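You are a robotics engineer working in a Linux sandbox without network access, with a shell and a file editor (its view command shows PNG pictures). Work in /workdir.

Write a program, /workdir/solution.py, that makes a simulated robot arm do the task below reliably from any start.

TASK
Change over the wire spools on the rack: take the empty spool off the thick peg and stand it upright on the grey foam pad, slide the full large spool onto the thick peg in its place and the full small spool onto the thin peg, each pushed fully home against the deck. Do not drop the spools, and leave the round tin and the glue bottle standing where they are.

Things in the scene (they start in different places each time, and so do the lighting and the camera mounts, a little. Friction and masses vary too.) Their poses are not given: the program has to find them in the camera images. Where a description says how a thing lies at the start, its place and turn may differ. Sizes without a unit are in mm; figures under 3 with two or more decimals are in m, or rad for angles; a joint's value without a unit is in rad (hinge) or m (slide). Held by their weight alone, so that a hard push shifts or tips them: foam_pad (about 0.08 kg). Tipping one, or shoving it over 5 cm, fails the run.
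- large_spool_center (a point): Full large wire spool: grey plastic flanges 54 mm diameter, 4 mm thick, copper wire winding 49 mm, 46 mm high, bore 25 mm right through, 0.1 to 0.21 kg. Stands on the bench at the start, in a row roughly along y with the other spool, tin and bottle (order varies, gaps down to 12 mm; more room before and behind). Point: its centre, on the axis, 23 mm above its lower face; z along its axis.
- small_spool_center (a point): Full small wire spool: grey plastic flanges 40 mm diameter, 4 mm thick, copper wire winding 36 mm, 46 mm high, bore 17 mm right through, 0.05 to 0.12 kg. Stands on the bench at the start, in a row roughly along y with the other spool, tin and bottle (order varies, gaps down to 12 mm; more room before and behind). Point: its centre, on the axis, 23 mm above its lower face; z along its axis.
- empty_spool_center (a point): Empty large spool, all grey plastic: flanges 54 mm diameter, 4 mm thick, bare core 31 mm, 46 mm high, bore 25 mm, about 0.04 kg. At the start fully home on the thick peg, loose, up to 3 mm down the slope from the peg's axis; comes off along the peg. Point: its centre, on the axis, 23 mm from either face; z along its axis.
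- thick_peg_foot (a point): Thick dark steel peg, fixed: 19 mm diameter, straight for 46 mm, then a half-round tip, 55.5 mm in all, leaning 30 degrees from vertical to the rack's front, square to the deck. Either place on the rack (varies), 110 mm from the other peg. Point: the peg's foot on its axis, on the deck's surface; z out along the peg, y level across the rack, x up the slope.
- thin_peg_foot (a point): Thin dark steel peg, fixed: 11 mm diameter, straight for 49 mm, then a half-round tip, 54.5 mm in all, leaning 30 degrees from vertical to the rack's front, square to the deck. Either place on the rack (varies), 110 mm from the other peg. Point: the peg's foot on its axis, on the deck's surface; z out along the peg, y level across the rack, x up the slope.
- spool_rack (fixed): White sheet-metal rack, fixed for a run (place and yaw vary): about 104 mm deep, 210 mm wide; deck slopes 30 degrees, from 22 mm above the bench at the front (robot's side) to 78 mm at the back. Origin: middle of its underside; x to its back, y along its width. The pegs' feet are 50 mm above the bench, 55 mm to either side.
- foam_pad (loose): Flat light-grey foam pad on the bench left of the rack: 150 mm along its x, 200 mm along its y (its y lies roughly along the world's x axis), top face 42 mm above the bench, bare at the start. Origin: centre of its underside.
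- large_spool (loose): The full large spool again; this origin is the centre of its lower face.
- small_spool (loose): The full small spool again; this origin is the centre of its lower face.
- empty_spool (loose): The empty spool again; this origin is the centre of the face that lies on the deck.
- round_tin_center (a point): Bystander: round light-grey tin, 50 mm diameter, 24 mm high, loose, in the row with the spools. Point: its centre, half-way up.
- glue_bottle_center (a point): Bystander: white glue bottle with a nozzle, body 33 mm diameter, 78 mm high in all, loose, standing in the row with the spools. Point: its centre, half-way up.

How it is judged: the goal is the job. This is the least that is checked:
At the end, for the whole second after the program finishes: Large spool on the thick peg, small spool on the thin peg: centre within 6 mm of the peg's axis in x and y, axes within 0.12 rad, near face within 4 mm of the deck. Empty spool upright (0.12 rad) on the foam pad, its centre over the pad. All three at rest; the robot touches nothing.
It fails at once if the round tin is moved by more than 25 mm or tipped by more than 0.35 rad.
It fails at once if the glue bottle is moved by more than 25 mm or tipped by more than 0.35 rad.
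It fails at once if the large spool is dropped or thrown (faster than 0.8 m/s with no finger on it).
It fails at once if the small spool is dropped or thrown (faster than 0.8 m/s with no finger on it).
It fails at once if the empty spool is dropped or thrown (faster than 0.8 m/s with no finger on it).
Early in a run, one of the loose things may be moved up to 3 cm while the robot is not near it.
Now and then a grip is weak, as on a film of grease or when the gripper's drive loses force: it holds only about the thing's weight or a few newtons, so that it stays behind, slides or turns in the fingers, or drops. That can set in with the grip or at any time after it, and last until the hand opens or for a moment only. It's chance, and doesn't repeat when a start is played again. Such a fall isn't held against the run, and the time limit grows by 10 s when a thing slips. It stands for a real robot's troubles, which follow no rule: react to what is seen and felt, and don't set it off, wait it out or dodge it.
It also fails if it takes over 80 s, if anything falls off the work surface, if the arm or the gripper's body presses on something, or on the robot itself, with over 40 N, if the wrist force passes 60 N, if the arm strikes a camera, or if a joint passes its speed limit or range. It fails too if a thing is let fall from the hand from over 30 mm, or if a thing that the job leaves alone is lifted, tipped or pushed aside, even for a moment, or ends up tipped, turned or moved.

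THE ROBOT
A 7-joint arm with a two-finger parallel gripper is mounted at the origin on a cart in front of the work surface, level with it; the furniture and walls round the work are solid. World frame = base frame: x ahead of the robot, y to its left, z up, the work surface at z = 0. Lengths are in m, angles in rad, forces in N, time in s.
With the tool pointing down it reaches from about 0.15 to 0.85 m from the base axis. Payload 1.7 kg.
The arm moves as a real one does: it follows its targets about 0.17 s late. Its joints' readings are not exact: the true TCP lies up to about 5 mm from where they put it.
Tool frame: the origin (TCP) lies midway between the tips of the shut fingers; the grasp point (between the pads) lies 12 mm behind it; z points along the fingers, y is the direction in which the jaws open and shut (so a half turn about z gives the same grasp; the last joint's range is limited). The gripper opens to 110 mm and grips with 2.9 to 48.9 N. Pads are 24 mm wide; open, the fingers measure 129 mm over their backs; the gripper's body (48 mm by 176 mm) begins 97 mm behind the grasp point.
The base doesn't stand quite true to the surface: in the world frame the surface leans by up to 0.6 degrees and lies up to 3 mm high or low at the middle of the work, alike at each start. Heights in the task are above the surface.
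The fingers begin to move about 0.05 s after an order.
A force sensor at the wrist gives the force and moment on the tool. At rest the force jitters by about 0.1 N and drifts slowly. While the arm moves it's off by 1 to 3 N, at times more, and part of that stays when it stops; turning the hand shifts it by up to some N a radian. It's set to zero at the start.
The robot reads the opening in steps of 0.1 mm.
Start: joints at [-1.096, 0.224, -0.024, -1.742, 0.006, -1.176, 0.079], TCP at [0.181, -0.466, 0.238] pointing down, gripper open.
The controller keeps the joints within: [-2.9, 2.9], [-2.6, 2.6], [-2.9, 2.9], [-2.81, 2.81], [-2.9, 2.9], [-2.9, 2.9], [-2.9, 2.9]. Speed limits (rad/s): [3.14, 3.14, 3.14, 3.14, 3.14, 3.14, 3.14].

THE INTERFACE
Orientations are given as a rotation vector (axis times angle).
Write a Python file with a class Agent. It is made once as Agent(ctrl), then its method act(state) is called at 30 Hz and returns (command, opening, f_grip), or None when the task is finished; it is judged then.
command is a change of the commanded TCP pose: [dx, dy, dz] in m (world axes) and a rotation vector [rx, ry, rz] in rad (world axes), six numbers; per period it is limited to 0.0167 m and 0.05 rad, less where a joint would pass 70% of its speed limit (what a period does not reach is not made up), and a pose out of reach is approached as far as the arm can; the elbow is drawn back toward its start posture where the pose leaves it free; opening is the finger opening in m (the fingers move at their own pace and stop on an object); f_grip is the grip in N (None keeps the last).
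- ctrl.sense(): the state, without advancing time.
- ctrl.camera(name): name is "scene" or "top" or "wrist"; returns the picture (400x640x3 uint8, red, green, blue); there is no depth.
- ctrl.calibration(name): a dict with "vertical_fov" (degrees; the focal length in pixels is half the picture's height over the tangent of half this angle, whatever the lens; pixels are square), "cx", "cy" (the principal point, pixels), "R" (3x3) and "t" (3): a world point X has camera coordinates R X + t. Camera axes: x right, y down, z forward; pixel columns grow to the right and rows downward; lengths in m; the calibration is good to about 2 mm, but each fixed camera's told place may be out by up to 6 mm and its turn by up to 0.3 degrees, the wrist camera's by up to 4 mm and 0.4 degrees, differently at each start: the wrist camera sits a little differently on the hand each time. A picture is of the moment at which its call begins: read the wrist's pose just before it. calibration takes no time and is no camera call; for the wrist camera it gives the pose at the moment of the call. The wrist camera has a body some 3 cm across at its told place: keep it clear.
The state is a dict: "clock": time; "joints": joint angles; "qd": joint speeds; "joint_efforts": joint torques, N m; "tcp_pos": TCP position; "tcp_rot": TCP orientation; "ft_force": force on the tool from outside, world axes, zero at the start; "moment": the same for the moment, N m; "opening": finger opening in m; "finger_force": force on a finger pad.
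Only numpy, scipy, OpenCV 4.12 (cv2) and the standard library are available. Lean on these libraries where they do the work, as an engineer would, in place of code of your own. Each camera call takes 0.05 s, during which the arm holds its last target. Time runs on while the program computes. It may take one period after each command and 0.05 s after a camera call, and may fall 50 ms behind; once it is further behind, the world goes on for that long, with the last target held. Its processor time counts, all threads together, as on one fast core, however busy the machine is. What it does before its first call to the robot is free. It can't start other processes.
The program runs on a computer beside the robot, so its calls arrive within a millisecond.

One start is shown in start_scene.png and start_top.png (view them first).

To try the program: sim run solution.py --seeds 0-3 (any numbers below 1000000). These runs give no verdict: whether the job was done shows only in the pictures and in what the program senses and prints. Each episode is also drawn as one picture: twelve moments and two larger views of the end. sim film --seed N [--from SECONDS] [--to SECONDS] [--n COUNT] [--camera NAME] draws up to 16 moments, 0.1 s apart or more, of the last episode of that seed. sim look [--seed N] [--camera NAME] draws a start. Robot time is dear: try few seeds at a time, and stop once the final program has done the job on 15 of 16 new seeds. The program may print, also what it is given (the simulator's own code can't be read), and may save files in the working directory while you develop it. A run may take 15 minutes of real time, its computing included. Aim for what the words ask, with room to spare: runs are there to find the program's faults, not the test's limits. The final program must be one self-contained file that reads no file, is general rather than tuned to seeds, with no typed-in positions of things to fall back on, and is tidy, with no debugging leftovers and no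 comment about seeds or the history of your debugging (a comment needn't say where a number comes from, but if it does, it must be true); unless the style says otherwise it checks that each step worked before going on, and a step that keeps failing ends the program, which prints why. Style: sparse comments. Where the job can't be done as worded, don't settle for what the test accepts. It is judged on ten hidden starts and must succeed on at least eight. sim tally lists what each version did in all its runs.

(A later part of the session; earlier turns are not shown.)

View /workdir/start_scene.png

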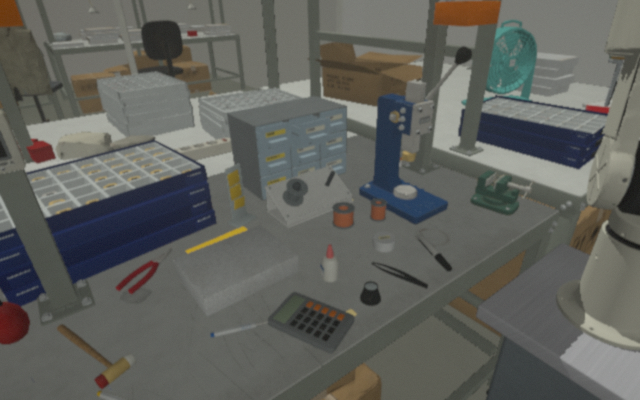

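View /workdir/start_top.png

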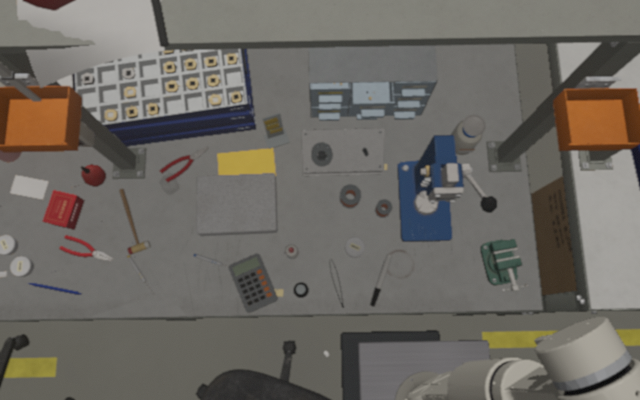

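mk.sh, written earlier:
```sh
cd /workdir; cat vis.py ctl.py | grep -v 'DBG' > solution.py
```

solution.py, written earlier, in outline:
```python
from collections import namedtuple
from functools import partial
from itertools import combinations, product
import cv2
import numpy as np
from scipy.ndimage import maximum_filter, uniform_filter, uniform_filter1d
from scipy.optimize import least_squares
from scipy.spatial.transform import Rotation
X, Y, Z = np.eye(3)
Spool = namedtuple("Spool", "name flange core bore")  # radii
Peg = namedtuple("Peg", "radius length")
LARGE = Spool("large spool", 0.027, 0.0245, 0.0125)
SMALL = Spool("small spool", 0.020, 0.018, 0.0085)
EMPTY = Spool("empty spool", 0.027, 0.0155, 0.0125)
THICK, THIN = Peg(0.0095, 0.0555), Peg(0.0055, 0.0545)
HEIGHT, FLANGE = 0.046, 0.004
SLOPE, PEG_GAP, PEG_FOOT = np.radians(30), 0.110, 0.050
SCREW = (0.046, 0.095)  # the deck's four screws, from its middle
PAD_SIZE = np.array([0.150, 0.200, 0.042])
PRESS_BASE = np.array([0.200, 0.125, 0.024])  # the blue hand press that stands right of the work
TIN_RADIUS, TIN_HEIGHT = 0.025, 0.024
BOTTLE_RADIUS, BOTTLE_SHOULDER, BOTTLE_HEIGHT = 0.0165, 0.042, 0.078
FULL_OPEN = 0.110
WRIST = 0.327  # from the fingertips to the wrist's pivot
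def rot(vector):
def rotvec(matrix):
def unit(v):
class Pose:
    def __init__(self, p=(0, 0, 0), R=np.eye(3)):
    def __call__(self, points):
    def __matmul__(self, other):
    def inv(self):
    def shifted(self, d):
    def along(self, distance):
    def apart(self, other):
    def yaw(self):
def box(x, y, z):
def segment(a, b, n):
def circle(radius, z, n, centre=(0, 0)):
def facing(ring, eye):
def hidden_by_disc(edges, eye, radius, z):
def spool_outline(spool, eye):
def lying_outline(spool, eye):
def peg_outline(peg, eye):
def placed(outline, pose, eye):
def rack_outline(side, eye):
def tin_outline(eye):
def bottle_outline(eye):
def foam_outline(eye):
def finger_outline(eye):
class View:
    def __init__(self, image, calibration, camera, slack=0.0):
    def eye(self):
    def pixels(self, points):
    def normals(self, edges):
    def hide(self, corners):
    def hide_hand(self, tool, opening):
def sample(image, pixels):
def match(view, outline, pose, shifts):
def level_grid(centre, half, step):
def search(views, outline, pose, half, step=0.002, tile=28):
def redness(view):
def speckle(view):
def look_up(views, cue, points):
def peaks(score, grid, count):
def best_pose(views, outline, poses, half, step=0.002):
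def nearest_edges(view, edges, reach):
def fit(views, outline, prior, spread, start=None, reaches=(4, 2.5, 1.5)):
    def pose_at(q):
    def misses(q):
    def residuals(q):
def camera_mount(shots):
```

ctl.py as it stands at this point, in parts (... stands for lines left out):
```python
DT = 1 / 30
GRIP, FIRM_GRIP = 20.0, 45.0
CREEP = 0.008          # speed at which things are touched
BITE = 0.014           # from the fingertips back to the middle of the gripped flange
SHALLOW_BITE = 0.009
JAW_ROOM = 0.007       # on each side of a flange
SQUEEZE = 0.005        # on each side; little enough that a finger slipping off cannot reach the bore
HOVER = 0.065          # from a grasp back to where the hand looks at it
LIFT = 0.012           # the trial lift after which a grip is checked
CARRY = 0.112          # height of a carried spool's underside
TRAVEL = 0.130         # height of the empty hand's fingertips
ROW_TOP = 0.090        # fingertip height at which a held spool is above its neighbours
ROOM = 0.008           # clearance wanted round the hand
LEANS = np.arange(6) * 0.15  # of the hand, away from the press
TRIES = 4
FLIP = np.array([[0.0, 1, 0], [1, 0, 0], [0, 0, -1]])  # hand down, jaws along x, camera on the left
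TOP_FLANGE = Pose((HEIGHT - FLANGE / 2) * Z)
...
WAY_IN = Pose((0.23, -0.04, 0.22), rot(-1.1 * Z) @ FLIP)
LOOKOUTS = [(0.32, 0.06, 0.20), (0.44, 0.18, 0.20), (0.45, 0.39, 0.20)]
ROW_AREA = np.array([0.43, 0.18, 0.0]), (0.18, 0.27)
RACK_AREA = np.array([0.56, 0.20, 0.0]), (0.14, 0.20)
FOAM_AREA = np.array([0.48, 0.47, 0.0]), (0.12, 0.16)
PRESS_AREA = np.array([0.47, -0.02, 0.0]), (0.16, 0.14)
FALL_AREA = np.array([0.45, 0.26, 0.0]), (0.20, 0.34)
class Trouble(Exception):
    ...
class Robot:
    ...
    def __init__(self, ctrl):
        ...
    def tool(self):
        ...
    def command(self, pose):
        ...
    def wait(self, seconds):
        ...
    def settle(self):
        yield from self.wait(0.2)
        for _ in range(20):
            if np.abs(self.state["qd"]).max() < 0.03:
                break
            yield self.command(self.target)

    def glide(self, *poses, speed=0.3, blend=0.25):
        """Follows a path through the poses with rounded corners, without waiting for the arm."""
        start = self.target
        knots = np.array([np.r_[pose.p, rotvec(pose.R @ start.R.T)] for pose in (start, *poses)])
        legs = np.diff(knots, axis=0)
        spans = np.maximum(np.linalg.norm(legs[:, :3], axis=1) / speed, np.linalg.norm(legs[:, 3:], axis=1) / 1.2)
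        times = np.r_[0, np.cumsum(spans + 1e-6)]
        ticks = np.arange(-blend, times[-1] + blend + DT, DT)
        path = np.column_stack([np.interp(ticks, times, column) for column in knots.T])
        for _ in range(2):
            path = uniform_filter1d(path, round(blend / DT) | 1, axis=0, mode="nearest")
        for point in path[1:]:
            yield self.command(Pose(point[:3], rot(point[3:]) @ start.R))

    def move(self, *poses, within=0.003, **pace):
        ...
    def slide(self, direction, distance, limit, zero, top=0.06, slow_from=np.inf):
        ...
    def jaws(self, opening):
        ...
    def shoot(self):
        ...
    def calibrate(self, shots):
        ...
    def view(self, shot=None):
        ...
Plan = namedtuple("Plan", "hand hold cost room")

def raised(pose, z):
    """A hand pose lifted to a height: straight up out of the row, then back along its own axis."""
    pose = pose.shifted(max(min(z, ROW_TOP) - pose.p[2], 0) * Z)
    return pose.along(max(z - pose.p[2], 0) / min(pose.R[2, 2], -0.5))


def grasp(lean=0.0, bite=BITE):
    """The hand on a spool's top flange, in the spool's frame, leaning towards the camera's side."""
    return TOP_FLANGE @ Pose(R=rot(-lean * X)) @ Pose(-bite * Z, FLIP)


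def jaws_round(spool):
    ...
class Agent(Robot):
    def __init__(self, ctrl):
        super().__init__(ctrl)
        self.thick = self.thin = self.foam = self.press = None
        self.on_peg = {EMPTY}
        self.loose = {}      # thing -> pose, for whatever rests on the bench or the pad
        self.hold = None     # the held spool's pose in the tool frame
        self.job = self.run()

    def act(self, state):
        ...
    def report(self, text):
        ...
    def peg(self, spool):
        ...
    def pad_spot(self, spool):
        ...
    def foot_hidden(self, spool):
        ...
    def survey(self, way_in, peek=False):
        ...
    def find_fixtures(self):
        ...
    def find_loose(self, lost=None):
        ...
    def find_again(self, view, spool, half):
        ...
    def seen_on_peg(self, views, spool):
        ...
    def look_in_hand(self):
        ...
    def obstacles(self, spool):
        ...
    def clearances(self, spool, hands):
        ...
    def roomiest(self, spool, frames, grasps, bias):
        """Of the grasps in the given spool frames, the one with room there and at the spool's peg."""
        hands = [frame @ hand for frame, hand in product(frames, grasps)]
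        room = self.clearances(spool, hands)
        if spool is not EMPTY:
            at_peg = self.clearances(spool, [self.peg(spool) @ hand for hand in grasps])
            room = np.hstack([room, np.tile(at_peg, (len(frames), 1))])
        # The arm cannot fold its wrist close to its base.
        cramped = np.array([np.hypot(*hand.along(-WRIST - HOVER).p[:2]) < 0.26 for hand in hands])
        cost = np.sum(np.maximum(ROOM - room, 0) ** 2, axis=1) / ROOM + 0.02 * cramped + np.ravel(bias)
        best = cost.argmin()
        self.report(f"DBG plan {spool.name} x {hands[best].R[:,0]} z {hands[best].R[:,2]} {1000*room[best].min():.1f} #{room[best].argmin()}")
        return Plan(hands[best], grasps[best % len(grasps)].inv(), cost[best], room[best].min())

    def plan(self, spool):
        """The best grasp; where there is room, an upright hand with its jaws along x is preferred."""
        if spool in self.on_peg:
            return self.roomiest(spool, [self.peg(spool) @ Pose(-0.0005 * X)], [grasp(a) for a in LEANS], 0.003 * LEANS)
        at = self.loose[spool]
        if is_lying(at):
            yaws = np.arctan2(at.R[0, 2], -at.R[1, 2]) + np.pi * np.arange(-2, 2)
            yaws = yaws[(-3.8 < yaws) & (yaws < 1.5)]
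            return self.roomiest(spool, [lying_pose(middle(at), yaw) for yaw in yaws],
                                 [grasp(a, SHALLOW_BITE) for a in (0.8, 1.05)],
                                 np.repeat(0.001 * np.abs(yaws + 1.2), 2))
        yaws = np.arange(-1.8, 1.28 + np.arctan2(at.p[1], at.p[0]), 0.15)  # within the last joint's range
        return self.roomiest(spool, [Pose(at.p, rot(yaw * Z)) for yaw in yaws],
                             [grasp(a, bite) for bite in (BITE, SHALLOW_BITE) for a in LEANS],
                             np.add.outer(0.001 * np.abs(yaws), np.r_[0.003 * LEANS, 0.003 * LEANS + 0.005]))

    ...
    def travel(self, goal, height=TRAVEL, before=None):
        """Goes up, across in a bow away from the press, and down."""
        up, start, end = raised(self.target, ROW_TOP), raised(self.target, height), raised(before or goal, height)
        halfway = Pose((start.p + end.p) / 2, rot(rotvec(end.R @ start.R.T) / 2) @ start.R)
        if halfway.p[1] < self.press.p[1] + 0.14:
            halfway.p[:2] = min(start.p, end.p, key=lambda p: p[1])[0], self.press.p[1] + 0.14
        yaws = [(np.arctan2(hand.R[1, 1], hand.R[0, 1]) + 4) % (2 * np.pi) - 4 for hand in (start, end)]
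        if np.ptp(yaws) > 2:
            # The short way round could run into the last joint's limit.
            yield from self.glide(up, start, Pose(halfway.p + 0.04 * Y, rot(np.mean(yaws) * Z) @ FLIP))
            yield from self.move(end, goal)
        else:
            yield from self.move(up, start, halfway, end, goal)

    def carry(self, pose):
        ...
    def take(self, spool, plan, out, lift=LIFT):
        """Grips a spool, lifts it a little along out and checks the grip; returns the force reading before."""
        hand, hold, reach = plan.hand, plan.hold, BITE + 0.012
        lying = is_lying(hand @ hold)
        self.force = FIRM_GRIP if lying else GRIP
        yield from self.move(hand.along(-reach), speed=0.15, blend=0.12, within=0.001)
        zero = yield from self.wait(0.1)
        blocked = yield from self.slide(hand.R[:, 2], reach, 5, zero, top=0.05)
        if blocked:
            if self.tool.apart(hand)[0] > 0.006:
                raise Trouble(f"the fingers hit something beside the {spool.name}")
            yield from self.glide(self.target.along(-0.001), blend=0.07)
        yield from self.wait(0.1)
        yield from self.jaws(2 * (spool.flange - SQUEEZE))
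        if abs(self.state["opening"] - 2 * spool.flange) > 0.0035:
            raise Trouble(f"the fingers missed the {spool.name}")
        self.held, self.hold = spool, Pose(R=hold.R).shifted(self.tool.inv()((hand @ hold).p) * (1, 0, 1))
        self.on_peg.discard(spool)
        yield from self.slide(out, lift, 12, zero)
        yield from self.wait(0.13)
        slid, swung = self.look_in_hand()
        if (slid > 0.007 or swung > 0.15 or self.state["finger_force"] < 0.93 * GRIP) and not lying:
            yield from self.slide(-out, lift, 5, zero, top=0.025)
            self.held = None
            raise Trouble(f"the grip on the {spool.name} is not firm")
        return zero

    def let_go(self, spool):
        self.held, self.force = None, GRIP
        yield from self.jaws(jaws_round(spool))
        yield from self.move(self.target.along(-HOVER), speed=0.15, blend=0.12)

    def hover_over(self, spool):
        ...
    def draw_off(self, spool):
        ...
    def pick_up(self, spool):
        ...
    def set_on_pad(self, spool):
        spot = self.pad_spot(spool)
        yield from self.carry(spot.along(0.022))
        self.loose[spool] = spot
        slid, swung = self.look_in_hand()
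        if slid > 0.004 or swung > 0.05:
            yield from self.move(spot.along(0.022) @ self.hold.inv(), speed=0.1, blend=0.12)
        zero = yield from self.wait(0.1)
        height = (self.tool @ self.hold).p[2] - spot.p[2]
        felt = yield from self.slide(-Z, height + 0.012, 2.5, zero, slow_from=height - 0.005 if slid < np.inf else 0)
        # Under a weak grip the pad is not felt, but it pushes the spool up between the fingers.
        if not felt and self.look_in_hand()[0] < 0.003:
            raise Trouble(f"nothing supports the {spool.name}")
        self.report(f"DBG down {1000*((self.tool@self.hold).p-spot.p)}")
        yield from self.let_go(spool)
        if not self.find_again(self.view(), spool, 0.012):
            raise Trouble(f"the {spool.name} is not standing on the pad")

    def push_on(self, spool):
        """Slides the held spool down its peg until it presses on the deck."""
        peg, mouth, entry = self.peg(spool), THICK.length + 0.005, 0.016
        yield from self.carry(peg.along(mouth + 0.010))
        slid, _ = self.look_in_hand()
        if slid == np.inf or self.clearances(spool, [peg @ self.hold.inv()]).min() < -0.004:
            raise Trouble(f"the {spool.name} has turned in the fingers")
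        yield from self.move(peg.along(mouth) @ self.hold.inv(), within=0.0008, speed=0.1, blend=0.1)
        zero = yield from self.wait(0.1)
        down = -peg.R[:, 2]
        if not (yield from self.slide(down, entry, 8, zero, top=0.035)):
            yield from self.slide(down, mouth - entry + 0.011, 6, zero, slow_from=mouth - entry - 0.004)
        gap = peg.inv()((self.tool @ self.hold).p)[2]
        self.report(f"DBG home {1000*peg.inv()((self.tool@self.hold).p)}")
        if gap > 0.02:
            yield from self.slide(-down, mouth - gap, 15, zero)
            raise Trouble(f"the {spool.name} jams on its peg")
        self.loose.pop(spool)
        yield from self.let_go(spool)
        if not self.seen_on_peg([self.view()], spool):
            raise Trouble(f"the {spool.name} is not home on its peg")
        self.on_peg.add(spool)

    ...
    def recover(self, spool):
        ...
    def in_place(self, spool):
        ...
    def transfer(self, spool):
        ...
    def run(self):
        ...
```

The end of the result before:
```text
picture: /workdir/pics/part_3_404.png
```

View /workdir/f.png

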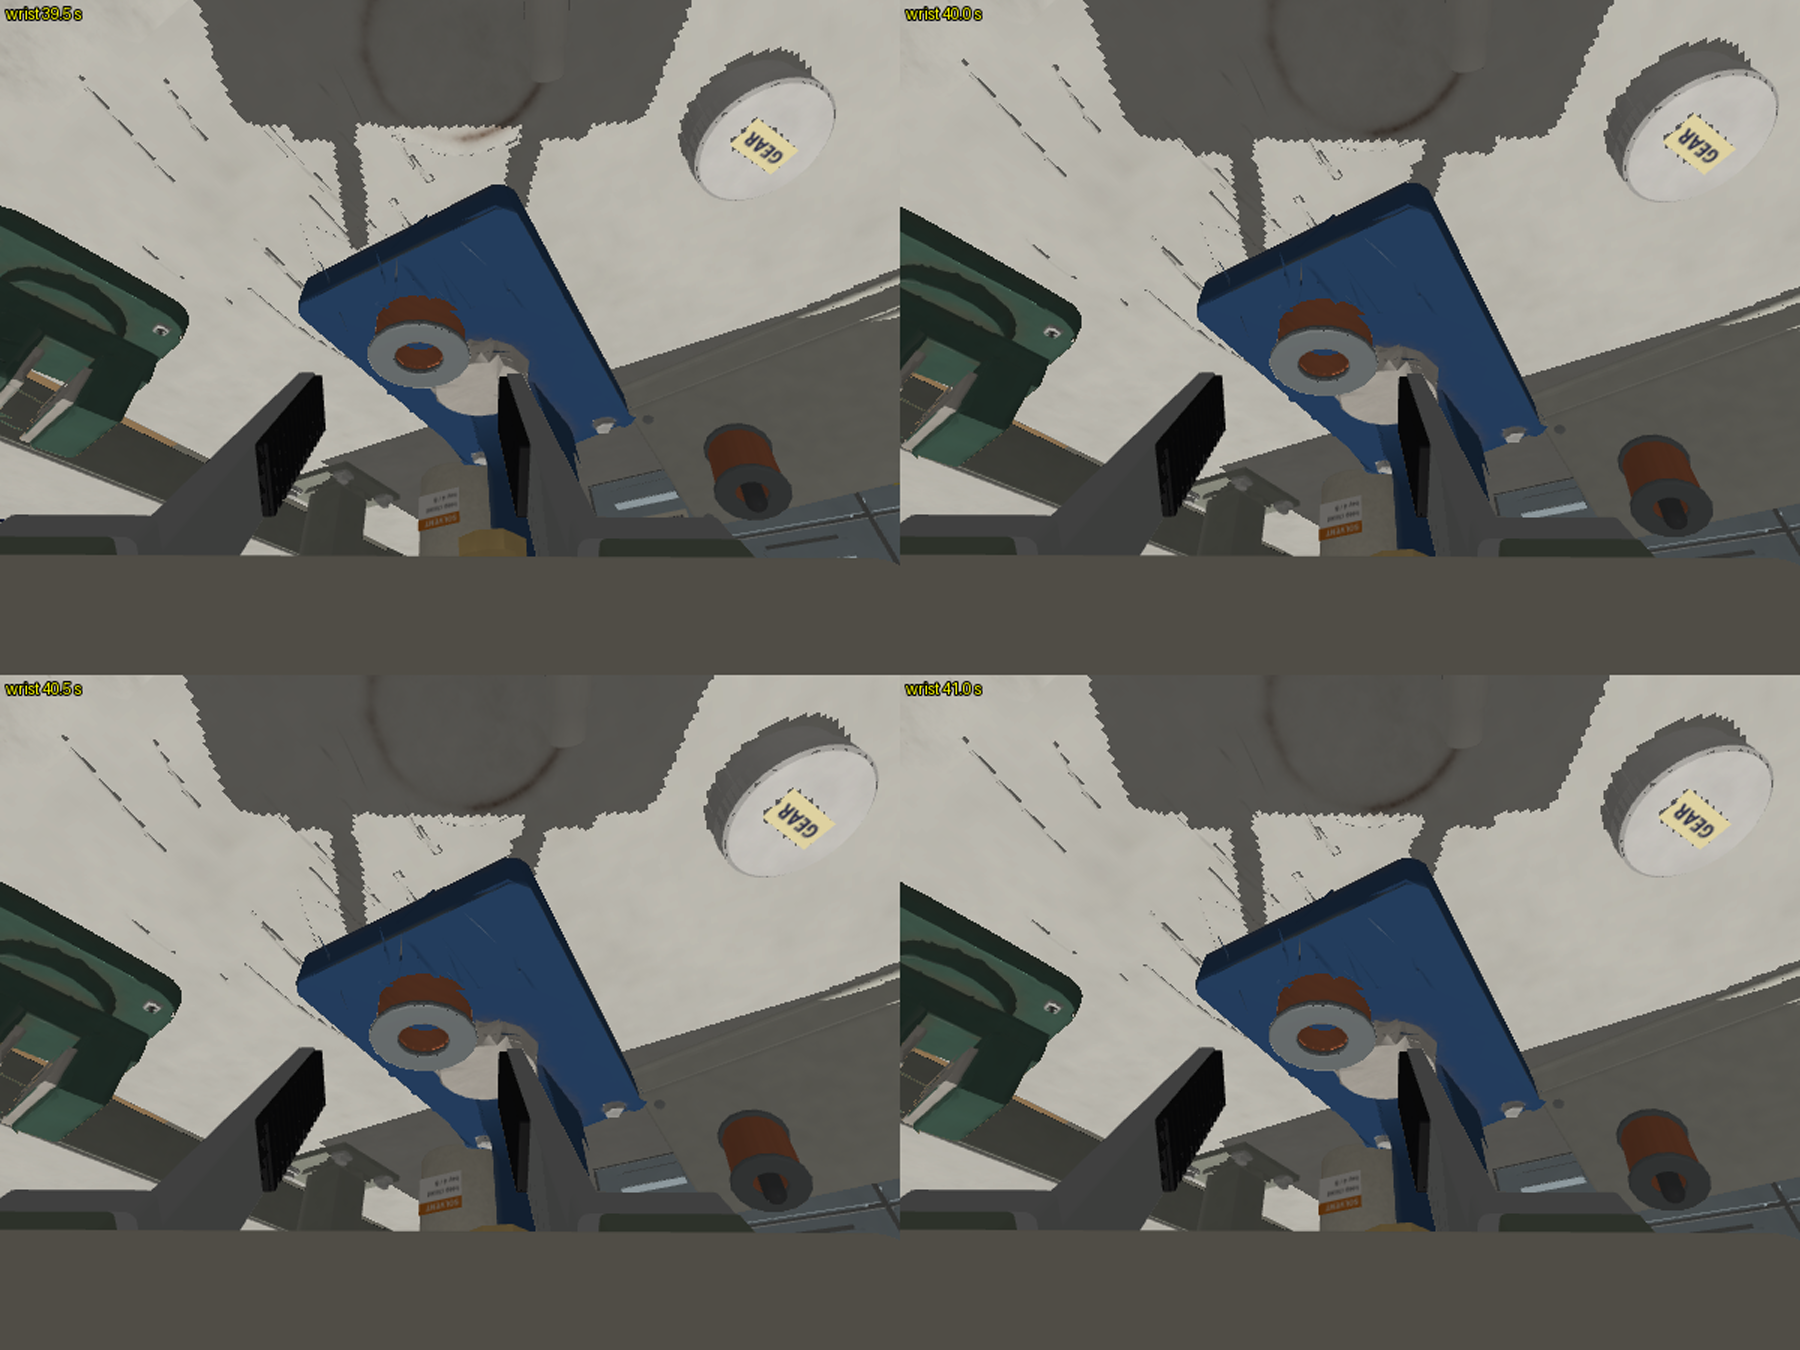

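```bash
cd /workdir && sed '/^if sys.argv/,$d' mock.py > mockb.py && cat > m2.py <<'E'
from mockb import *
import time
names='deck lip foam base column head screws lever ram anvil p1 p2'.split()
for y in (-.06,-.04,-.02,0,.02):
  for x in (.425,.445,.465):
    r=case(Pose((x,y,0)),LARGE,Pose((.6,.2,.05),deck_turn(.1)),-1); r['ob']=names[int(r['ob'])]
    print(x,y,{k:r.get(k) for k in 'room ob lean yaw press pegroom lim j err base T'.split()})
E
python3 m2.py
```

```text
{'press': np.float64(0.02030680967963328), 'cab': np.float64(0.22034906834201345), 'lim': np.float64(0.4696841897217965), 'j': 3, 'err': np.float64(0.0005331626372341853), 'base': np.float64(0.23946614951663284), 'j7': np.float64(-1.2830720267777493)} [-0.19  0.13  0.77 -1.98 -0.1  -1.07 -0.95]
0.425 -0.06 {'room': 0.003, 'ob': 'anvil', 'lean': 0.45, 'yaw': 1.05, 'press': 0.009, 'pegroom': 0.02, 'lim': 0.168, 'j': 3.0, 'err': 0.017, 'base': 0.246, 'T': None}
0.445 -0.06 {'room': -0.011, 'ob': 'ram', 'lean': 0.6, 'yaw': 1.05, 'press': -0.009, 'pegroom': 0.02, 'lim': 0.091, 'j': 3.0, 'err': 0.011, 'base': 0.222, 'T': None}
0.465 -0.06 {'room': -0.019, 'ob': 'ram', 'lean': 0.75, 'yaw': 0.9, 'press': -0.02, 'pegroom': 0.021, 'lim': 0.087, 'j': 3.0, 'err': 0.004, 'base': 0.235, 'T': None}
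0.425 -0.04 {'room': 0.002, 'ob': 'anvil', 'lean': 0.45, 'yaw': 1.05, 'press': 0.01, 'pegroom': 0.018, 'lim': 0.168, 'j': 3.0, 'err': 0.015, 'base': 0.249, 'T': None}
0.445 -0.04 {'room': -0.008, 'ob': 'ram', 'lean': 0.6, 'yaw': 1.05, 'press': -0.002, 'pegroom': 0.02, 'lim': 0.093, 'j': 3.0, 'err': 0.007, 'base': 0.225, 'T': None}
0.465 -0.04 {'room': -0.014, 'ob': 'ram', 'lean': 0.6, 'yaw': 1.05, 'press': -0.012, 'pegroom': 0.02, 'lim': 0.135, 'j': 3.0, 'err': 0.005, 'base': 0.244, 'T': None}
0.425 -0.02 {'room': 0.006, 'ob': 'base', 'lean': 0.45, 'yaw': 1.05, 'press': 0.016, 'pegroom': 0.018, 'lim': 0.17, 'j': 3.0, 'err': 0.011, 'base': 0.253, 'T': None}
0.445 -0.02 {'room': 0.003, 'ob': 'head', 'lean': 0.45, 'yaw': 1.2, 'press': 0.0, 'pegroom': 0.018, 'lim': 0.189, 'j': 3.0, 'err': 0.02, 'base': 0.257, 'T': None}
0.465 -0.02 {'room': 0.005, 'ob': 'head', 'lean': 0.6, 'yaw': 1.2, 'press': 0.006, 'pegroom': 0.02, 'lim': 0.108, 'j': 3.0, 'err': 0.012, 'base': 0.229, 'T': None}
0.425 0 {'room': 0.007, 'ob': 'base', 'lean': 0.3, 'yaw': 0.75, 'press': 0.015, 'pegroom': 0.018, 'lim': 0.325, 'j': 3.0, 'err': 0.004, 'base': 0.33, 'T': None}
0.445 0 {'room': 0.007, 'ob': 'screws', 'lean': 0.3, 'yaw': 0.75, 'press': 0.009, 'pegroom': 0.018, 'lim': 0.372, 'j': 3.0, 'err': 0.005, 'base': 0.347, 'T': None}
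0.465 0 {'room': 0.006, 'ob': 'base', 'lean': 0.6, 'yaw': 0.75, 'press': 0.008, 'pegroom': 0.019, 'lim': 0.283, 'j': 3.0, 'err': 0.003, 'base': 0.316, 'T': None}
0.425 0.02 {'room': 0.01, 'ob': 'base', 'lean': 0.15, 'yaw': 0.45, 'press': 0.012, 'pegroom': 0.018, 'lim': 0.446, 'j': 3.0, 'err': 0.002, 'base': 0.356, 'T': None}
0.445 0.02 {'room': 0.007, 'ob': 'base', 'lean': 0.3, 'yaw': 0.3, 'press': 0.01, 'pegroom': 0.018, 'lim': 0.488, 'j': 3.0, 'err': 0.002, 'base': 0.383, 'T': None}
0.465 0.02 {'room': 0.007, 'ob': 'base', 'lean': 0.3, 'yaw': 0.45, 'press': 0.008, 'pegroom': 0.018, 'lim': 0.498, 'j': 3.0, 'err': 0.002, 'base': 0.389, 'T': None}
```

```bash
cd /workdir && cp ctl.py ctl_prev.py && python3 - <<'E'
s=open('ctl.py').read()
def rep(a,b):
    global s
    assert s.count(a)==1,a
    s=s.replace(a,b)
rep("""        yaws = np.arange(-1.8, 1.28 + np.arctan2(at.p[1], at.p[0]), 0.15)  # within the last joint's range
""","""        utmost = 1.3 + np.arctan2(at.p[1], at.p[0])  # within the last joint's range
        yaws = np.r_[np.arange(-1.8, utmost, 0.15), utmost]
""")
rep("""        self.job = self.run()
""","""        self.reached_in = False
        self.job = self.run()
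""")
rep("""        self.force = FIRM_GRIP if lying else GRIP
""","""        self.force, self.reached_in = FIRM_GRIP if lying else GRIP, True
""")
rep("""        self.held, self.force = None, GRIP
""","""        self.held, self.force, self.reached_in = None, GRIP, False
""")
rep("""        yield from self.let_go(spool)
        yield from self.wait(0.3)
""","""        if self.reached_in:
            yield from self.let_go(spool)
        yield from self.wait(0.3)
""")
open('ctl.py','w').write(s)
E
bash mk.sh; sed -i "s/lim j err/lim j j7 err/; s/(-.06,-.04,-.02,0,.02)/(-.06,-.05,-.04,-.03,-.02)/; s/(.425,.445,.465)/(.435,.445,.455,.465)/" m2.py; python3 m2.py
```

```text
{'press': np.float64(0.02030680967963328), 'cab': np.float64(0.22034906834201345), 'lim': np.float64(0.4696841897217965), 'j': 3, 'err': np.float64(0.0005331626372341853), 'base': np.float64(0.23946614951663284), 'j7': np.float64(-1.2830720267777493)} [-0.19  0.13  0.77 -1.98 -0.1  -1.07 -0.95]
0.435 -0.06 {'room': 0.0, 'ob': 'ram', 'lean': 0.45, 'yaw': 1.163, 'press': 0.001, 'pegroom': 0.02, 'lim': 0.175, 'j': 3.0, 'j7': -1.863, 'err': 0.027, 'base': 0.247, 'T': None}
0.445 -0.06 {'room': -0.011, 'ob': 'ram', 'lean': 0.6, 'yaw': 1.05, 'press': -0.009, 'pegroom': 0.02, 'lim': 0.091, 'j': 3.0, 'j7': -1.284, 'err': 0.011, 'base': 0.222, 'T': None}
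0.455 -0.06 {'room': -0.015, 'ob': 'ram', 'lean': 0.75, 'yaw': 0.9, 'press': -0.018, 'pegroom': 0.021, 'lim': 0.065, 'j': 3.0, 'j7': -1.091, 'err': 0.003, 'base': 0.226, 'T': None}
0.465 -0.06 {'room': -0.019, 'ob': 'ram', 'lean': 0.75, 'yaw': 0.9, 'press': -0.02, 'pegroom': 0.021, 'lim': 0.087, 'j': 3.0, 'j7': -1.092, 'err': 0.004, 'base': 0.235, 'T': None}
0.435 -0.05 {'room': 0.002, 'ob': 'ram', 'lean': 0.45, 'yaw': 1.186, 'press': 0.001, 'pegroom': 0.02, 'lim': 0.17, 'j': 3.0, 'j7': -1.866, 'err': 0.029, 'base': 0.245, 'T': None}
0.445 -0.05 {'room': -0.007, 'ob': 'ram', 'lean': 0.75, 'yaw': 1.188, 'press': 0.005, 'pegroom': None, 'lim': 0.0, 'j': 3.0, 'j7': -1.116, 'err': 0.047, 'base': 0.177, 'T': 'the hand cannot reach its goal'}
0.455 -0.05 {'room': -0.015, 'ob': 'ram', 'lean': 0.6, 'yaw': 1.191, 'press': -0.009, 'pegroom': 0.02, 'lim': 0.094, 'j': 3.0, 'j7': -1.409, 'err': 0.019, 'base': 0.217, 'T': None}
0.465 -0.05 {'room': -0.018, 'ob': 'ram', 'lean': 0.75, 'yaw': 1.193, 'press': 0.005, 'pegroom': None, 'lim': 0.0, 'j': 3.0, 'j7': -1.112, 'err': 0.027, 'base': 0.195, 'T': 'the hand cannot reach its goal'}
0.435 -0.04 {'room': 0.003, 'ob': 'anvil', 'lean': 0.45, 'yaw': 1.208, 'press': 0.005, 'pegroom': 0.02, 'lim': 0.167, 'j': 3.0, 'j7': -1.871, 'err': 0.03, 'base': 0.244, 'T': None}
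0.445 -0.04 {'room': -0.002, 'ob': 'ram', 'lean': 0.45, 'yaw': 1.21, 'press': 0.001, 'pegroom': 0.02, 'lim': 0.189, 'j': 3.0, 'j7': -1.865, 'err': 0.028, 'base': 0.254, 'T': None}
0.455 -0.04 {'room': -0.01, 'ob': 'ram', 'lean': 0.75, 'yaw': 1.212, 'press': 0.011, 'pegroom': None, 'lim': 0.0, 'j': 3.0, 'j7': -1.123, 'err': 0.037, 'base': 0.185, 'T': 'the hand cannot reach its goal'}
0.465 -0.04 {'room': -0.012, 'ob': 'ram', 'lean': 0.6, 'yaw': 1.214, 'press': -0.009, 'pegroom': 0.02, 'lim': 0.108, 'j': 3.0, 'j7': -1.411, 'err': 0.017, 'base': 0.225, 'T': None}
0.435 -0.03 {'room': 0.005, 'ob': 'anvil', 'lean': 0.45, 'yaw': 1.231, 'press': 0.008, 'pegroom': 0.018, 'lim': 0.164, 'j': 3.0, 'j7': -1.874, 'err': 0.03, 'base': 0.244, 'T': None}
0.445 -0.03 {'room': 0.003, 'ob': 'anvil', 'lean': 0.45, 'yaw': 1.233, 'press': 0.001, 'pegroom': 0.02, 'lim': 0.186, 'j': 3.0, 'j7': -1.87, 'err': 0.026, 'base': 0.253, 'T': None}
0.455 -0.03 {'room': -0.004, 'ob': 'ram', 'lean': 0.6, 'yaw': 1.2, 'press': 0.0, 'pegroom': 0.019, 'lim': 0.089, 'j': 3.0, 'j7': -1.383, 'err': 0.016, 'base': 0.221, 'T': None}
0.465 -0.03 {'room': -0.004, 'ob': 'head', 'lean': 0.6, 'yaw': 1.236, 'press': -0.001, 'pegroom': 0.02, 'lim': 0.105, 'j': 3.0, 'j7': -1.416, 'err': 0.017, 'base': 0.224, 'T': None}
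0.435 -0.02 {'room': 0.006, 'ob': 'base', 'lean': 0.45, 'yaw': 1.2, 'press': 0.008, 'pegroom': 0.018, 'lim': 0.168, 'j': 3.0, 'j7': -1.785, 'err': 0.023, 'base': 0.247, 'T': None}
0.445 -0.02 {'room': 0.003, 'ob': 'head', 'lean': 0.45, 'yaw': 1.2, 'press': 0.0, 'pegroom': 0.018, 'lim': 0.189, 'j': 3.0, 'j7': -1.778, 'err': 0.02, 'base': 0.257, 'T': None}
0.455 -0.02 {'room': 0.005, 'ob': 'head', 'lean': 0.6, 'yaw': 1.2, 'press': 0.009, 'pegroom': 0.02, 'lim': 0.089, 'j': 3.0, 'j7': -1.365, 'err': 0.013, 'base': 0.22, 'T': None}
0.465 -0.02 {'room': 0.005, 'ob': 'head', 'lean': 0.6, 'yaw': 1.257, 'press': 0.002, 'pegroom': 0.02, 'lim': 0.103, 'j': 3.0, 'j7': -1.422, 'err': 0.016, 'base': 0.224, 'T': None}
```

```bash
cd /workdir && mkdir -p tmp && for u in 1.45 1.65; do sed "s/utmost = 1.3 /utmost = $u /" solution.py > tmp/solution.py; cp mockb.py m2.py tmp/; (cd tmp; sed -i "s/(-.06,-.05,-.04,-.03,-.02)/(-.06,-.04,-.02,0)/; s/(.435,.445,.455,.465)/(.425,.445,.465)/" m2.py; echo $u; python3 m2.py|tail -n +2); done
```

```text
1.45
0.425 -0.06 {'room': 0.005, 'ob': 'lever', 'lean': 0.45, 'yaw': 1.31, 'press': 0.006, 'pegroom': 0.018, 'lim': 0.124, 'j': 3.0, 'j7': -2.182, 'err': 0.053, 'base': 0.23, 'T': None}
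0.445 -0.06 {'room': -0.005, 'ob': 'ram', 'lean': 0.6, 'yaw': 1.316, 'press': 0.0, 'pegroom': 0.02, 'lim': 0.046, 'j': 3.0, 'j7': -1.606, 'err': 0.053, 'base': 0.194, 'T': None}
0.465 -0.06 {'room': -0.018, 'ob': 'ram', 'lean': 0.75, 'yaw': 1.322, 'press': -0.014, 'pegroom': None, 'lim': 0.0, 'j': 3.0, 'j7': -1.214, 'err': 0.048, 'base': 0.184, 'T': 'the hand cannot reach its goal'}
0.425 -0.04 {'room': 0.006, 'ob': 'base', 'lean': 0.45, 'yaw': 1.2, 'press': 0.009, 'pegroom': 0.018, 'lim': 0.145, 'j': 3.0, 'j7': -1.862, 'err': 0.033, 'base': 0.235, 'T': None}
0.445 -0.04 {'room': 0.003, 'ob': 'ram', 'lean': 0.6, 'yaw': 1.36, 'press': 0.007, 'pegroom': 0.02, 'lim': 0.047, 'j': 3.0, 'j7': -1.622, 'err': 0.046, 'base': 0.193, 'T': None}
0.465 -0.04 {'room': -0.009, 'ob': 'ram', 'lean': 0.75, 'yaw': 1.364, 'press': 0.002, 'pegroom': None, 'lim': 0.0, 'j': 3.0, 'j7': -1.231, 'err': 0.046, 'base': 0.182, 'T': 'the hand cannot reach its goal'}
0.425 -0.02 {'room': 0.006, 'ob': 'base', 'lean': 0.45, 'yaw': 1.05, 'press': 0.016, 'pegroom': 0.018, 'lim': 0.17, 'j': 3.0, 'j7': -1.57, 'err': 0.011, 'base': 0.253, 'T': None}
0.445 -0.02 {'room': 0.003, 'ob': 'head', 'lean': 0.45, 'yaw': 1.2, 'press': 0.0, 'pegroom': 0.018, 'lim': 0.189, 'j': 3.0, 'j7': -1.778, 'err': 0.02, 'base': 0.257, 'T': None}
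0.465 -0.02 {'room': 0.005, 'ob': 'head', 'lean': 0.6, 'yaw': 1.2, 'press': 0.006, 'pegroom': 0.02, 'lim': 0.108, 'j': 3.0, 'j7': -1.36, 'err': 0.012, 'base': 0.229, 'T': None}
0.425 0 {'room': 0.007, 'ob': 'base', 'lean': 0.3, 'yaw': 0.75, 'press': 0.015, 'pegroom': 0.018, 'lim': 0.325, 'j': 3.0, 'j7': -1.494, 'err': 0.004, 'base': 0.33, 'T': None}
0.445 0 {'room': 0.007, 'ob': 'screws', 'lean': 0.3, 'yaw': 0.75, 'press': 0.009, 'pegroom': 0.018, 'lim': 0.372, 'j': 3.0, 'j7': -1.475, 'err': 0.005, 'base': 0.347, 'T': None}
0.465 0 {'room': 0.006, 'ob': 'base', 'lean': 0.6, 'yaw': 0.75, 'press': 0.008, 'pegroom': 0.019, 'lim': 0.283, 'j': 3.0, 'j7': -1.089, 'err': 0.003, 'base': 0.316, 'T': None}
1.65
0.425 -0.06 {'room': 0.006, 'ob': 'base', 'lean': 0.45, 'yaw': 1.51, 'press': 0.008, 'pegroom': 0.018, 'lim': 0.0, 'j': 6.0, 'j7': -2.9, 'err': 0.08, 'base': 0.226, 'T': None}
0.445 -0.06 {'room': 0.004, 'ob': 'ram', 'lean': 0.75, 'yaw': 1.516, 'press': -0.031, 'pegroom': None, 'lim': 0.0, 'j': 3.0, 'j7': -1.417, 'err': 0.151, 'base': 0.153, 'T': 'the hand cannot reach its goal'}
0.465 -0.06 {'room': -0.014, 'ob': 'ram', 'lean': 0.75, 'yaw': 1.522, 'press': -0.021, 'pegroom': None, 'lim': 0.0, 'j': 3.0, 'j7': -1.401, 'err': 0.078, 'base': 0.175, 'T': 'the hand cannot reach its goal'}
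0.425 -0.04 {'room': 0.006, 'ob': 'base', 'lean': 0.45, 'yaw': 1.2, 'press': 0.009, 'pegroom': 0.018, 'lim': 0.145, 'j': 3.0, 'j7': -1.862, 'err': 0.033, 'base': 0.235, 'T': None}
0.445 -0.04 {'room': 0.004, 'ob': 'anvil', 'lean': 0.75, 'yaw': 1.56, 'press': -0.033, 'pegroom': None, 'lim': 0.0, 'j': 3.0, 'j7': -1.433, 'err': 0.137, 'base': 0.152, 'T': 'the hand cannot reach its goal'}
0.465 -0.04 {'room': -0.004, 'ob': 'ram', 'lean': 0.75, 'yaw': 1.564, 'press': -0.021, 'pegroom': None, 'lim': 0.0, 'j': 3.0, 'j7': -1.421, 'err': 0.083, 'base': 0.174, 'T': 'the hand cannot reach its goal'}
0.425 -0.02 {'room': 0.006, 'ob': 'base', 'lean': 0.45, 'yaw': 1.05, 'press': 0.016, 'pegroom': 0.018, 'lim': 0.17, 'j': 3.0, 'j7': -1.57, 'err': 0.011, 'base': 0.253, 'T': None}
0.445 -0.02 {'room': 0.003, 'ob': 'head', 'lean': 0.45, 'yaw': 1.2, 'press': 0.0, 'pegroom': 0.018, 'lim': 0.189, 'j': 3.0, 'j7': -1.778, 'err': 0.02, 'base': 0.257, 'T': None}
0.465 -0.02 {'room': 0.005, 'ob': 'head', 'lean': 0.6, 'yaw': 1.2, 'press': 0.006, 'pegroom': 0.02, 'lim': 0.108, 'j': 3.0, 'j7': -1.36, 'err': 0.012, 'base': 0.229, 'T': None}
0.425 0 {'room': 0.007, 'ob': 'base', 'lean': 0.3, 'yaw': 0.75, 'press': 0.015, 'pegroom': 0.018, 'lim': 0.325, 'j': 3.0, 'j7': -1.494, 'err': 0.004, 'base': 0.33, 'T': None}
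0.445 0 {'room': 0.007, 'ob': 'screws', 'lean': 0.3, 'yaw': 0.75, 'press': 0.009, 'pegroom': 0.018, 'lim': 0.372, 'j': 3.0, 'j7': -1.475, 'err': 0.005, 'base': 0.347, 'T': None}
0.465 0 {'room': 0.006, 'ob': 'base', 'lean': 0.6, 'yaw': 0.75, 'press': 0.008, 'pegroom': 0.019, 'lim': 0.283, 'j': 3.0, 'j7': -1.089, 'err': 0.003, 'base': 0.316, 'T': None}
```

```bash
cd /workdir && python3 - <<'E'
s=open('ctl.py').read()
def rep(a,b):
    global s
    assert s.count(a)==1,a
    s=s.replace(a,b)
rep("  # within the last joint's range\n        yaws = np.r_","  # within the joints' ranges\n        yaws = np.r_")
rep("""        spans = np.maximum(np.linalg.norm(legs[:, :3], axis=1) / speed, np.linalg.norm(legs[:, 3:], axis=1) / 1.2)
""","""        spans = np.maximum(np.linalg.norm(legs[:, :3], axis=1) / speed, np.linalg.norm(legs[:, 3:], axis=1) / rate)
""")
rep("def glide(self, *poses, speed=0.3, blend=0.25):","def glide(self, *poses, speed=0.3, rate=1.2, blend=0.25):")
rep("""        cramped = np.array([np.hypot(*hand.along(-WRIST - HOVER).p[:2]) < 0.26 for hand in hands])
""","""        cramped = np.array([wrist_reach(hand.along(-HOVER)) < 0.26 for hand in hands])
""")
rep("""def grasp(lean""","""def wrist_reach(hand):
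    return np.hypot(*hand.along(-WRIST).p[:2])


def grasp(lean""")
rep("""        if np.ptp(yaws) > 2:
""","""        # Close to the base the joints must turn fast for a small motion of the hand.
        pace = dict(speed=0.14, rate=0.55) if min(wrist_reach(start), wrist_reach(end)) < 0.29 else {}
        if np.ptp(yaws) > 2:
""")
rep("rot(np.mean(yaws) * Z) @ FLIP))","rot(np.mean(yaws) * Z) @ FLIP), **pace)")
rep("self.move(end, goal)","self.move(end, goal, **pace)")
rep("self.move(up, start, halfway, end, goal)","self.move(up, start, halfway, end, goal, **pace)")
open('ctl.py','w').write(s)
E
bash mk.sh; sed -i "s/r\['ob'\]=names/r['t']=round(a.ctrl.t,1);r['ob']=names/; s/base T'/base t T'/" m2.py; python3 m2.py; python3 mock.py st | cut -c1-220; python3 - <<'E'
import pickle,numpy as np,glob
from solution import *
for f in ('r311','r255','r21','r13','r24','r227'):
    log=pickle.load(open(f'd/{f}.pkl','rb'))[1]
    print(f,min(wrist_reach(Pose(p,R)) for st,p,R in log if st['clock']>8).round(3))
E
```

```text
{'press': np.float64(0.02030680967963328), 'cab': np.float64(0.22034906834201345), 'lim': np.float64(0.4696841897217965), 'j': 3, 'err': np.float64(0.0005331626372341853), 'base': np.float64(0.23946614951663284), 'j7': np.float64(-1.2830720267777493)} [-0.19  0.13  0.77 -1.98 -0.1  -1.07 -0.95]
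0.435 -0.06 {'room': 0.0, 'ob': 'ram', 'lean': 0.45, 'yaw': 1.163, 'press': -0.004, 'pegroom': 0.02, 'lim': 0.174, 'j': 3.0, 'j7': -2.021, 'err': 0.003, 'base': 0.246, 't': 11.9, 'T': None}
0.445 -0.06 {'room': -0.011, 'ob': 'ram', 'lean': 0.6, 'yaw': 1.05, 'press': -0.012, 'pegroom': 0.02, 'lim': 0.091, 'j': 3.0, 'j7': -1.281, 'err': 0.003, 'base': 0.212, 't': 11.8, 'T': None}
0.455 -0.06 {'room': -0.015, 'ob': 'ram', 'lean': 0.75, 'yaw': 0.9, 'press': -0.018, 'pegroom': 0.021, 'lim': 0.06, 'j': 3.0, 'j7': -1.092, 'err': 0.004, 'base': 0.22, 't': 11.8, 'T': None}
0.465 -0.06 {'room': -0.019, 'ob': 'ram', 'lean': 0.75, 'yaw': 0.9, 'press': -0.02, 'pegroom': 0.021, 'lim': 0.081, 'j': 3.0, 'j7': -1.092, 'err': 0.004, 'base': 0.229, 't': 11.8, 'T': None}
0.435 -0.05 {'room': 0.002, 'ob': 'ram', 'lean': 0.45, 'yaw': 1.186, 'press': -0.003, 'pegroom': 0.02, 'lim': 0.17, 'j': 3.0, 'j7': -2.02, 'err': 0.003, 'base': 0.245, 't': 11.8, 'T': None}
0.445 -0.05 {'room': -0.007, 'ob': 'ram', 'lean': 0.75, 'yaw': 1.188, 'press': 0.005, 'pegroom': None, 'lim': 0.0, 'j': 3.0, 'j7': -1.108, 'err': 0.047, 'base': 0.165, 't': 6.5, 'T': 'the hand cannot reach its goal'}
0.455 -0.05 {'room': -0.015, 'ob': 'ram', 'lean': 0.6, 'yaw': 1.191, 'press': -0.013, 'pegroom': 0.02, 'lim': 0.088, 'j': 3.0, 'j7': -1.404, 'err': 0.004, 'base': 0.203, 't': 12.4, 'T': None}
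0.465 -0.05 {'room': -0.018, 'ob': 'ram', 'lean': 0.75, 'yaw': 1.193, 'press': 0.005, 'pegroom': None, 'lim': 0.0, 'j': 3.0, 'j7': -1.106, 'err': 0.022, 'base': 0.172, 't': 5.5, 'T': 'the hand cannot reach its goal'}
0.435 -0.04 {'room': 0.003, 'ob': 'anvil', 'lean': 0.45, 'yaw': 1.208, 'press': -0.003, 'pegroom': 0.02, 'lim': 0.166, 'j': 3.0, 'j7': -2.02, 'err': 0.003, 'base': 0.244, 't': 11.9, 'T': None}
0.445 -0.04 {'room': -0.002, 'ob': 'ram', 'lean': 0.45, 'yaw': 1.21, 'press': 0.001, 'pegroom': 0.02, 'lim': 0.19, 'j': 3.0, 'j7': -1.921, 'err': 0.027, 'base': 0.254, 't': 10.4, 'T': None}
0.455 -0.04 {'room': -0.01, 'ob': 'ram', 'lean': 0.75, 'yaw': 1.212, 'press': 0.011, 'pegroom': None, 'lim': 0.0, 'j': 3.0, 'j7': -1.116, 'err': 0.037, 'base': 0.168, 't': 6.1, 'T': 'the hand cannot reach its goal'}
0.465 -0.04 {'room': -0.012, 'ob': 'ram', 'lean': 0.6, 'yaw': 1.214, 'press': -0.011, 'pegroom': 0.02, 'lim': 0.104, 'j': 3.0, 'j7': -1.406, 'err': 0.003, 'base': 0.212, 't': 12.5, 'T': None}
0.435 -0.03 {'room': 0.005, 'ob': 'anvil', 'lean': 0.45, 'yaw': 1.231, 'press': 0.002, 'pegroom': 0.018, 'lim': 0.163, 'j': 3.0, 'j7': -2.015, 'err': 0.003, 'base': 0.243, 't': 12.0, 'T': None}
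0.445 -0.03 {'room': 0.003, 'ob': 'anvil', 'lean': 0.45, 'yaw': 1.233, 'press': 0.001, 'pegroom': 0.02, 'lim': 0.186, 'j': 3.0, 'j7': -1.924, 'err': 0.026, 'base': 0.253, 't': 10.4, 'T': None}
0.455 -0.03 {'room': -0.004, 'ob': 'ram', 'lean': 0.6, 'yaw': 1.2, 'press': -0.003, 'pegroom': 0.019, 'lim': 0.089, 'j': 3.0, 'j7': -1.378, 'err': 0.004, 'base': 0.207, 't': 12.1, 'T': None}
0.465 -0.03 {'room': -0.004, 'ob': 'head', 'lean': 0.6, 'yaw': 1.236, 'press': -0.004, 'pegroom': 0.02, 'lim': 0.101, 'j': 3.0, 'j7': -1.411, 'err': 0.003, 'base': 0.211, 't': 12.6, 'T': None}
0.435 -0.02 {'room': 0.006, 'ob': 'base', 'lean': 0.45, 'yaw': 1.2, 'press': 0.003, 'pegroom': 0.018, 'lim': 0.168, 'j': 3.0, 'j7': -1.903, 'err': 0.003, 'base': 0.247, 't': 11.9, 'T': None}
0.445 -0.02 {'room': 0.003, 'ob': 'head', 'lean': 0.45, 'yaw': 1.2, 'press': 0.0, 'pegroom': 0.018, 'lim': 0.19, 'j': 3.0, 'j7': -1.826, 'err': 0.02, 'base': 0.256, 't': 10.4, 'T': None}
0.455 -0.02 {'room': 0.005, 'ob': 'head', 'lean': 0.6, 'yaw': 1.2, 'press': 0.006, 'pegroom': 0.02, 'lim': 0.086, 'j': 3.0, 'j7': -1.36, 'err': 0.003, 'base': 0.208, 't': 12.0, 'T': None}
0.465 -0.02 {'room': 0.005, 'ob': 'head', 'lean': 0.6, 'yaw': 1.257, 'press': -0.0, 'pegroom': 0.02, 'lim': 0.099, 'j': 3.0, 'j7': -1.416, 'err': 0.003, 'base': 0.21, 't': 12.6, 'T': None}
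{'press': np.float64(0.02030680967963328), 'cab': np.float64(0.22034906834201345), 'lim': np.float64(0.4696841897217965), 'j': 3, 'err': np.float64(0.0005331626372341853), 'base': np.float64(0.23946614951663284), 'j7': n
(0.42, -0.02) (0.63, 0.08, 0.1) {'press': 0.008, 'cab': 0.077, 'lim': 0.283, 'j': 3.0, 'err': 0.007, 'base': 0.312, 'lean': 0.3, 'yaw': 0.9, 'ob': 3.0, 'room': 0.007, 'j7': -1.757, 'pegroom': 0.015}
(0.42, -0.02) (0.46, 0.08, 0.2) {'press': 0.008, 'cab': 0.212, 'lim': 0.234, 'j': 3.0, 'err': 0.015, 'base': 0.285, 'lean': 0.3, 'yaw': 0.9, 'ob': 3.0, 'room': 0.007, 'j7': -1.765, 'pegroom': 0.015}
(0.447, -0.029) (0.63, 0.08, 0.1) {'press': -0.001, 'cab': 0.079, 'lim': 0.191, 'j': 3.0, 'err': 0.025, 'base': 0.255, 'lean': 0.45, 'yaw': 1.235, 'ob': 8.0, 'room': 0.001, 'j7': -1.924, 'pegroom': 0.017}
(0.447, -0.029) (0.46, 0.08, 0.2) {'press': -0.001, 'cab': 0.212, 'lim': 0.191, 'j': 3.0, 'err': 0.027, 'base': 0.255, 'lean': 0.45, 'yaw': 1.235, 'ob': 8.0, 'room': 0.001, 'j7': -1.924, 'pegroom': 0.017}
(0.455, -0.01) (0.63, 0.08, 0.1) {'press': 0.011, 'cab': 0.076, 'lim': 0.091, 'j': 3.0, 'err': 0.003, 'base': 0.213, 'lean': 0.6, 'yaw': 1.2, 'ob': 9.0, 'room': 0.003, 'j7': -1.344, 'pegroom': 0.016}
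(0.455, -0.01) (0.46, 0.08, 0.2) {'press': 0.011, 'cab': 0.212, 'lim': 0.091, 'j': 3.0, 'err': 0.01, 'base': 0.213, 'lean': 0.6, 'yaw': 1.2, 'ob': 0.0, 'room': 0.001, 'j7': -1.344, 'pegroom': 0.016}
(0.425, -0.04) (0.63, 0.08, 0.1) {'press': 0.002, 'cab': 0.075, 'lim': 0.145, 'j': 3.0, 'err': 0.003, 'base': 0.235, 'lean': 0.45, 'yaw': 1.2, 'ob': 3.0, 'room': 0.006, 'j7': -2.006, 'pegroom': 0.015}
(0.425, -0.04) (0.46, 0.08, 0.2) {'press': 0.002, 'cab': 0.212, 'lim': 0.145, 'j': 3.0, 'err': 0.013, 'base': 0.235, 'lean': 0.45, 'yaw': 1.2, 'ob': 3.0, 'room': 0.006, 'j7': -2.009, 'pegroom': 0.015}
(0.425, 0.01) (0.63, 0.08, 0.1) {'press': 0.011, 'cab': 0.077, 'lim': 0.406, 'j': 3.0, 'err': 0.003, 'base': 0.346, 'lean': 0.15, 'yaw': 0.75, 'ob': 3.0, 'room': 0.008, 'j7': -1.758, 'pegroom': 0.015}
(0.45, 0.02) (0.63, 0.08, 0.1) {'press': 0.01, 'cab': 0.077, 'lim': 0.5, 'j': 3.0, 'err': 0.002, 'base': 0.388, 'lean': 0.3, 'yaw': 0.3, 'ob': 3.0, 'room': 0.007, 'j7': -1.095, 'pegroom': 0.015}
(0.48, 0.03) (0.63, 0.08, 0.1) {'press': 0.008, 'cab': 0.077, 'lim': 0.588, 'j': 3.0, 'err': 0.001, 'base': 0.415, 'lean': 0.3, 'yaw': 0.15, 'ob': 3.0, 'room': 0.007, 'j7': -1.095, 'pegroom': 0.015}
(0.55, 0.04) (0.63, 0.08, 0.1) {'press': 0.008, 'cab': 0.076, 'lim': 0.588, 'j': 3.0, 'err': 0.002, 'base': 0.415, 'lean': 0.15, 'yaw': -0.15, 'ob': 1.0, 'room': 0.004, 'j7': -1.095, 'pegroom': 0.015}
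(0.3, -0.04) (0.63, 0.08, 0.1) {'press': 0.009, 'cab': 0.075, 'lim': 0.263, 'j': 3.0, 'err': 0.003, 'base': 0.253, 'lean': 0.0, 'yaw': 0.3, 'ob': 7.0, 'room': 0.009, 'j7': -1.88, 'pegroom': 0.014}
(0.3, -0.04) (0.46, 0.08, 0.2) {'press': 0.009, 'cab': 0.212, 'lim': 0.126, 'j': 3.0, 'err': 0.022, 'base': 0.244, 'lean': 0.0, 'yaw': 0.3, 'ob': 7.0, 'room': 0.009, 'j7': -1.897, 'pegroom': 0.014}
(0.35, 0.3) (0.63, 0.08, 0.1) {'press': 0.019, 'cab': 0.076, 'lim': 0.56, 'j': 3.0, 'err': 0.003, 'base': 0.408, 'lean': 0.0, 'yaw': -0.0, 'ob': 2.0, 'room': 0.054, 'j7': -1.099, 'pegroom': 0.014}
(0.35, 0.3) (0.46, 0.08, 0.2) {'press': 0.02, 'cab': 0.212, 'lim': 0.125, 'j': 3.0, 'err': 0.024, 'base': 0.245, 'lean': 0.0, 'yaw': -0.0, 'ob': 2.0, 'room': 0.054, 'j7': -1.165, 'pegroom': 0.014}
r311 0.326
r255 0.326
r21 0.334
r13 0.334
r24 0.334
r227 0.289
```

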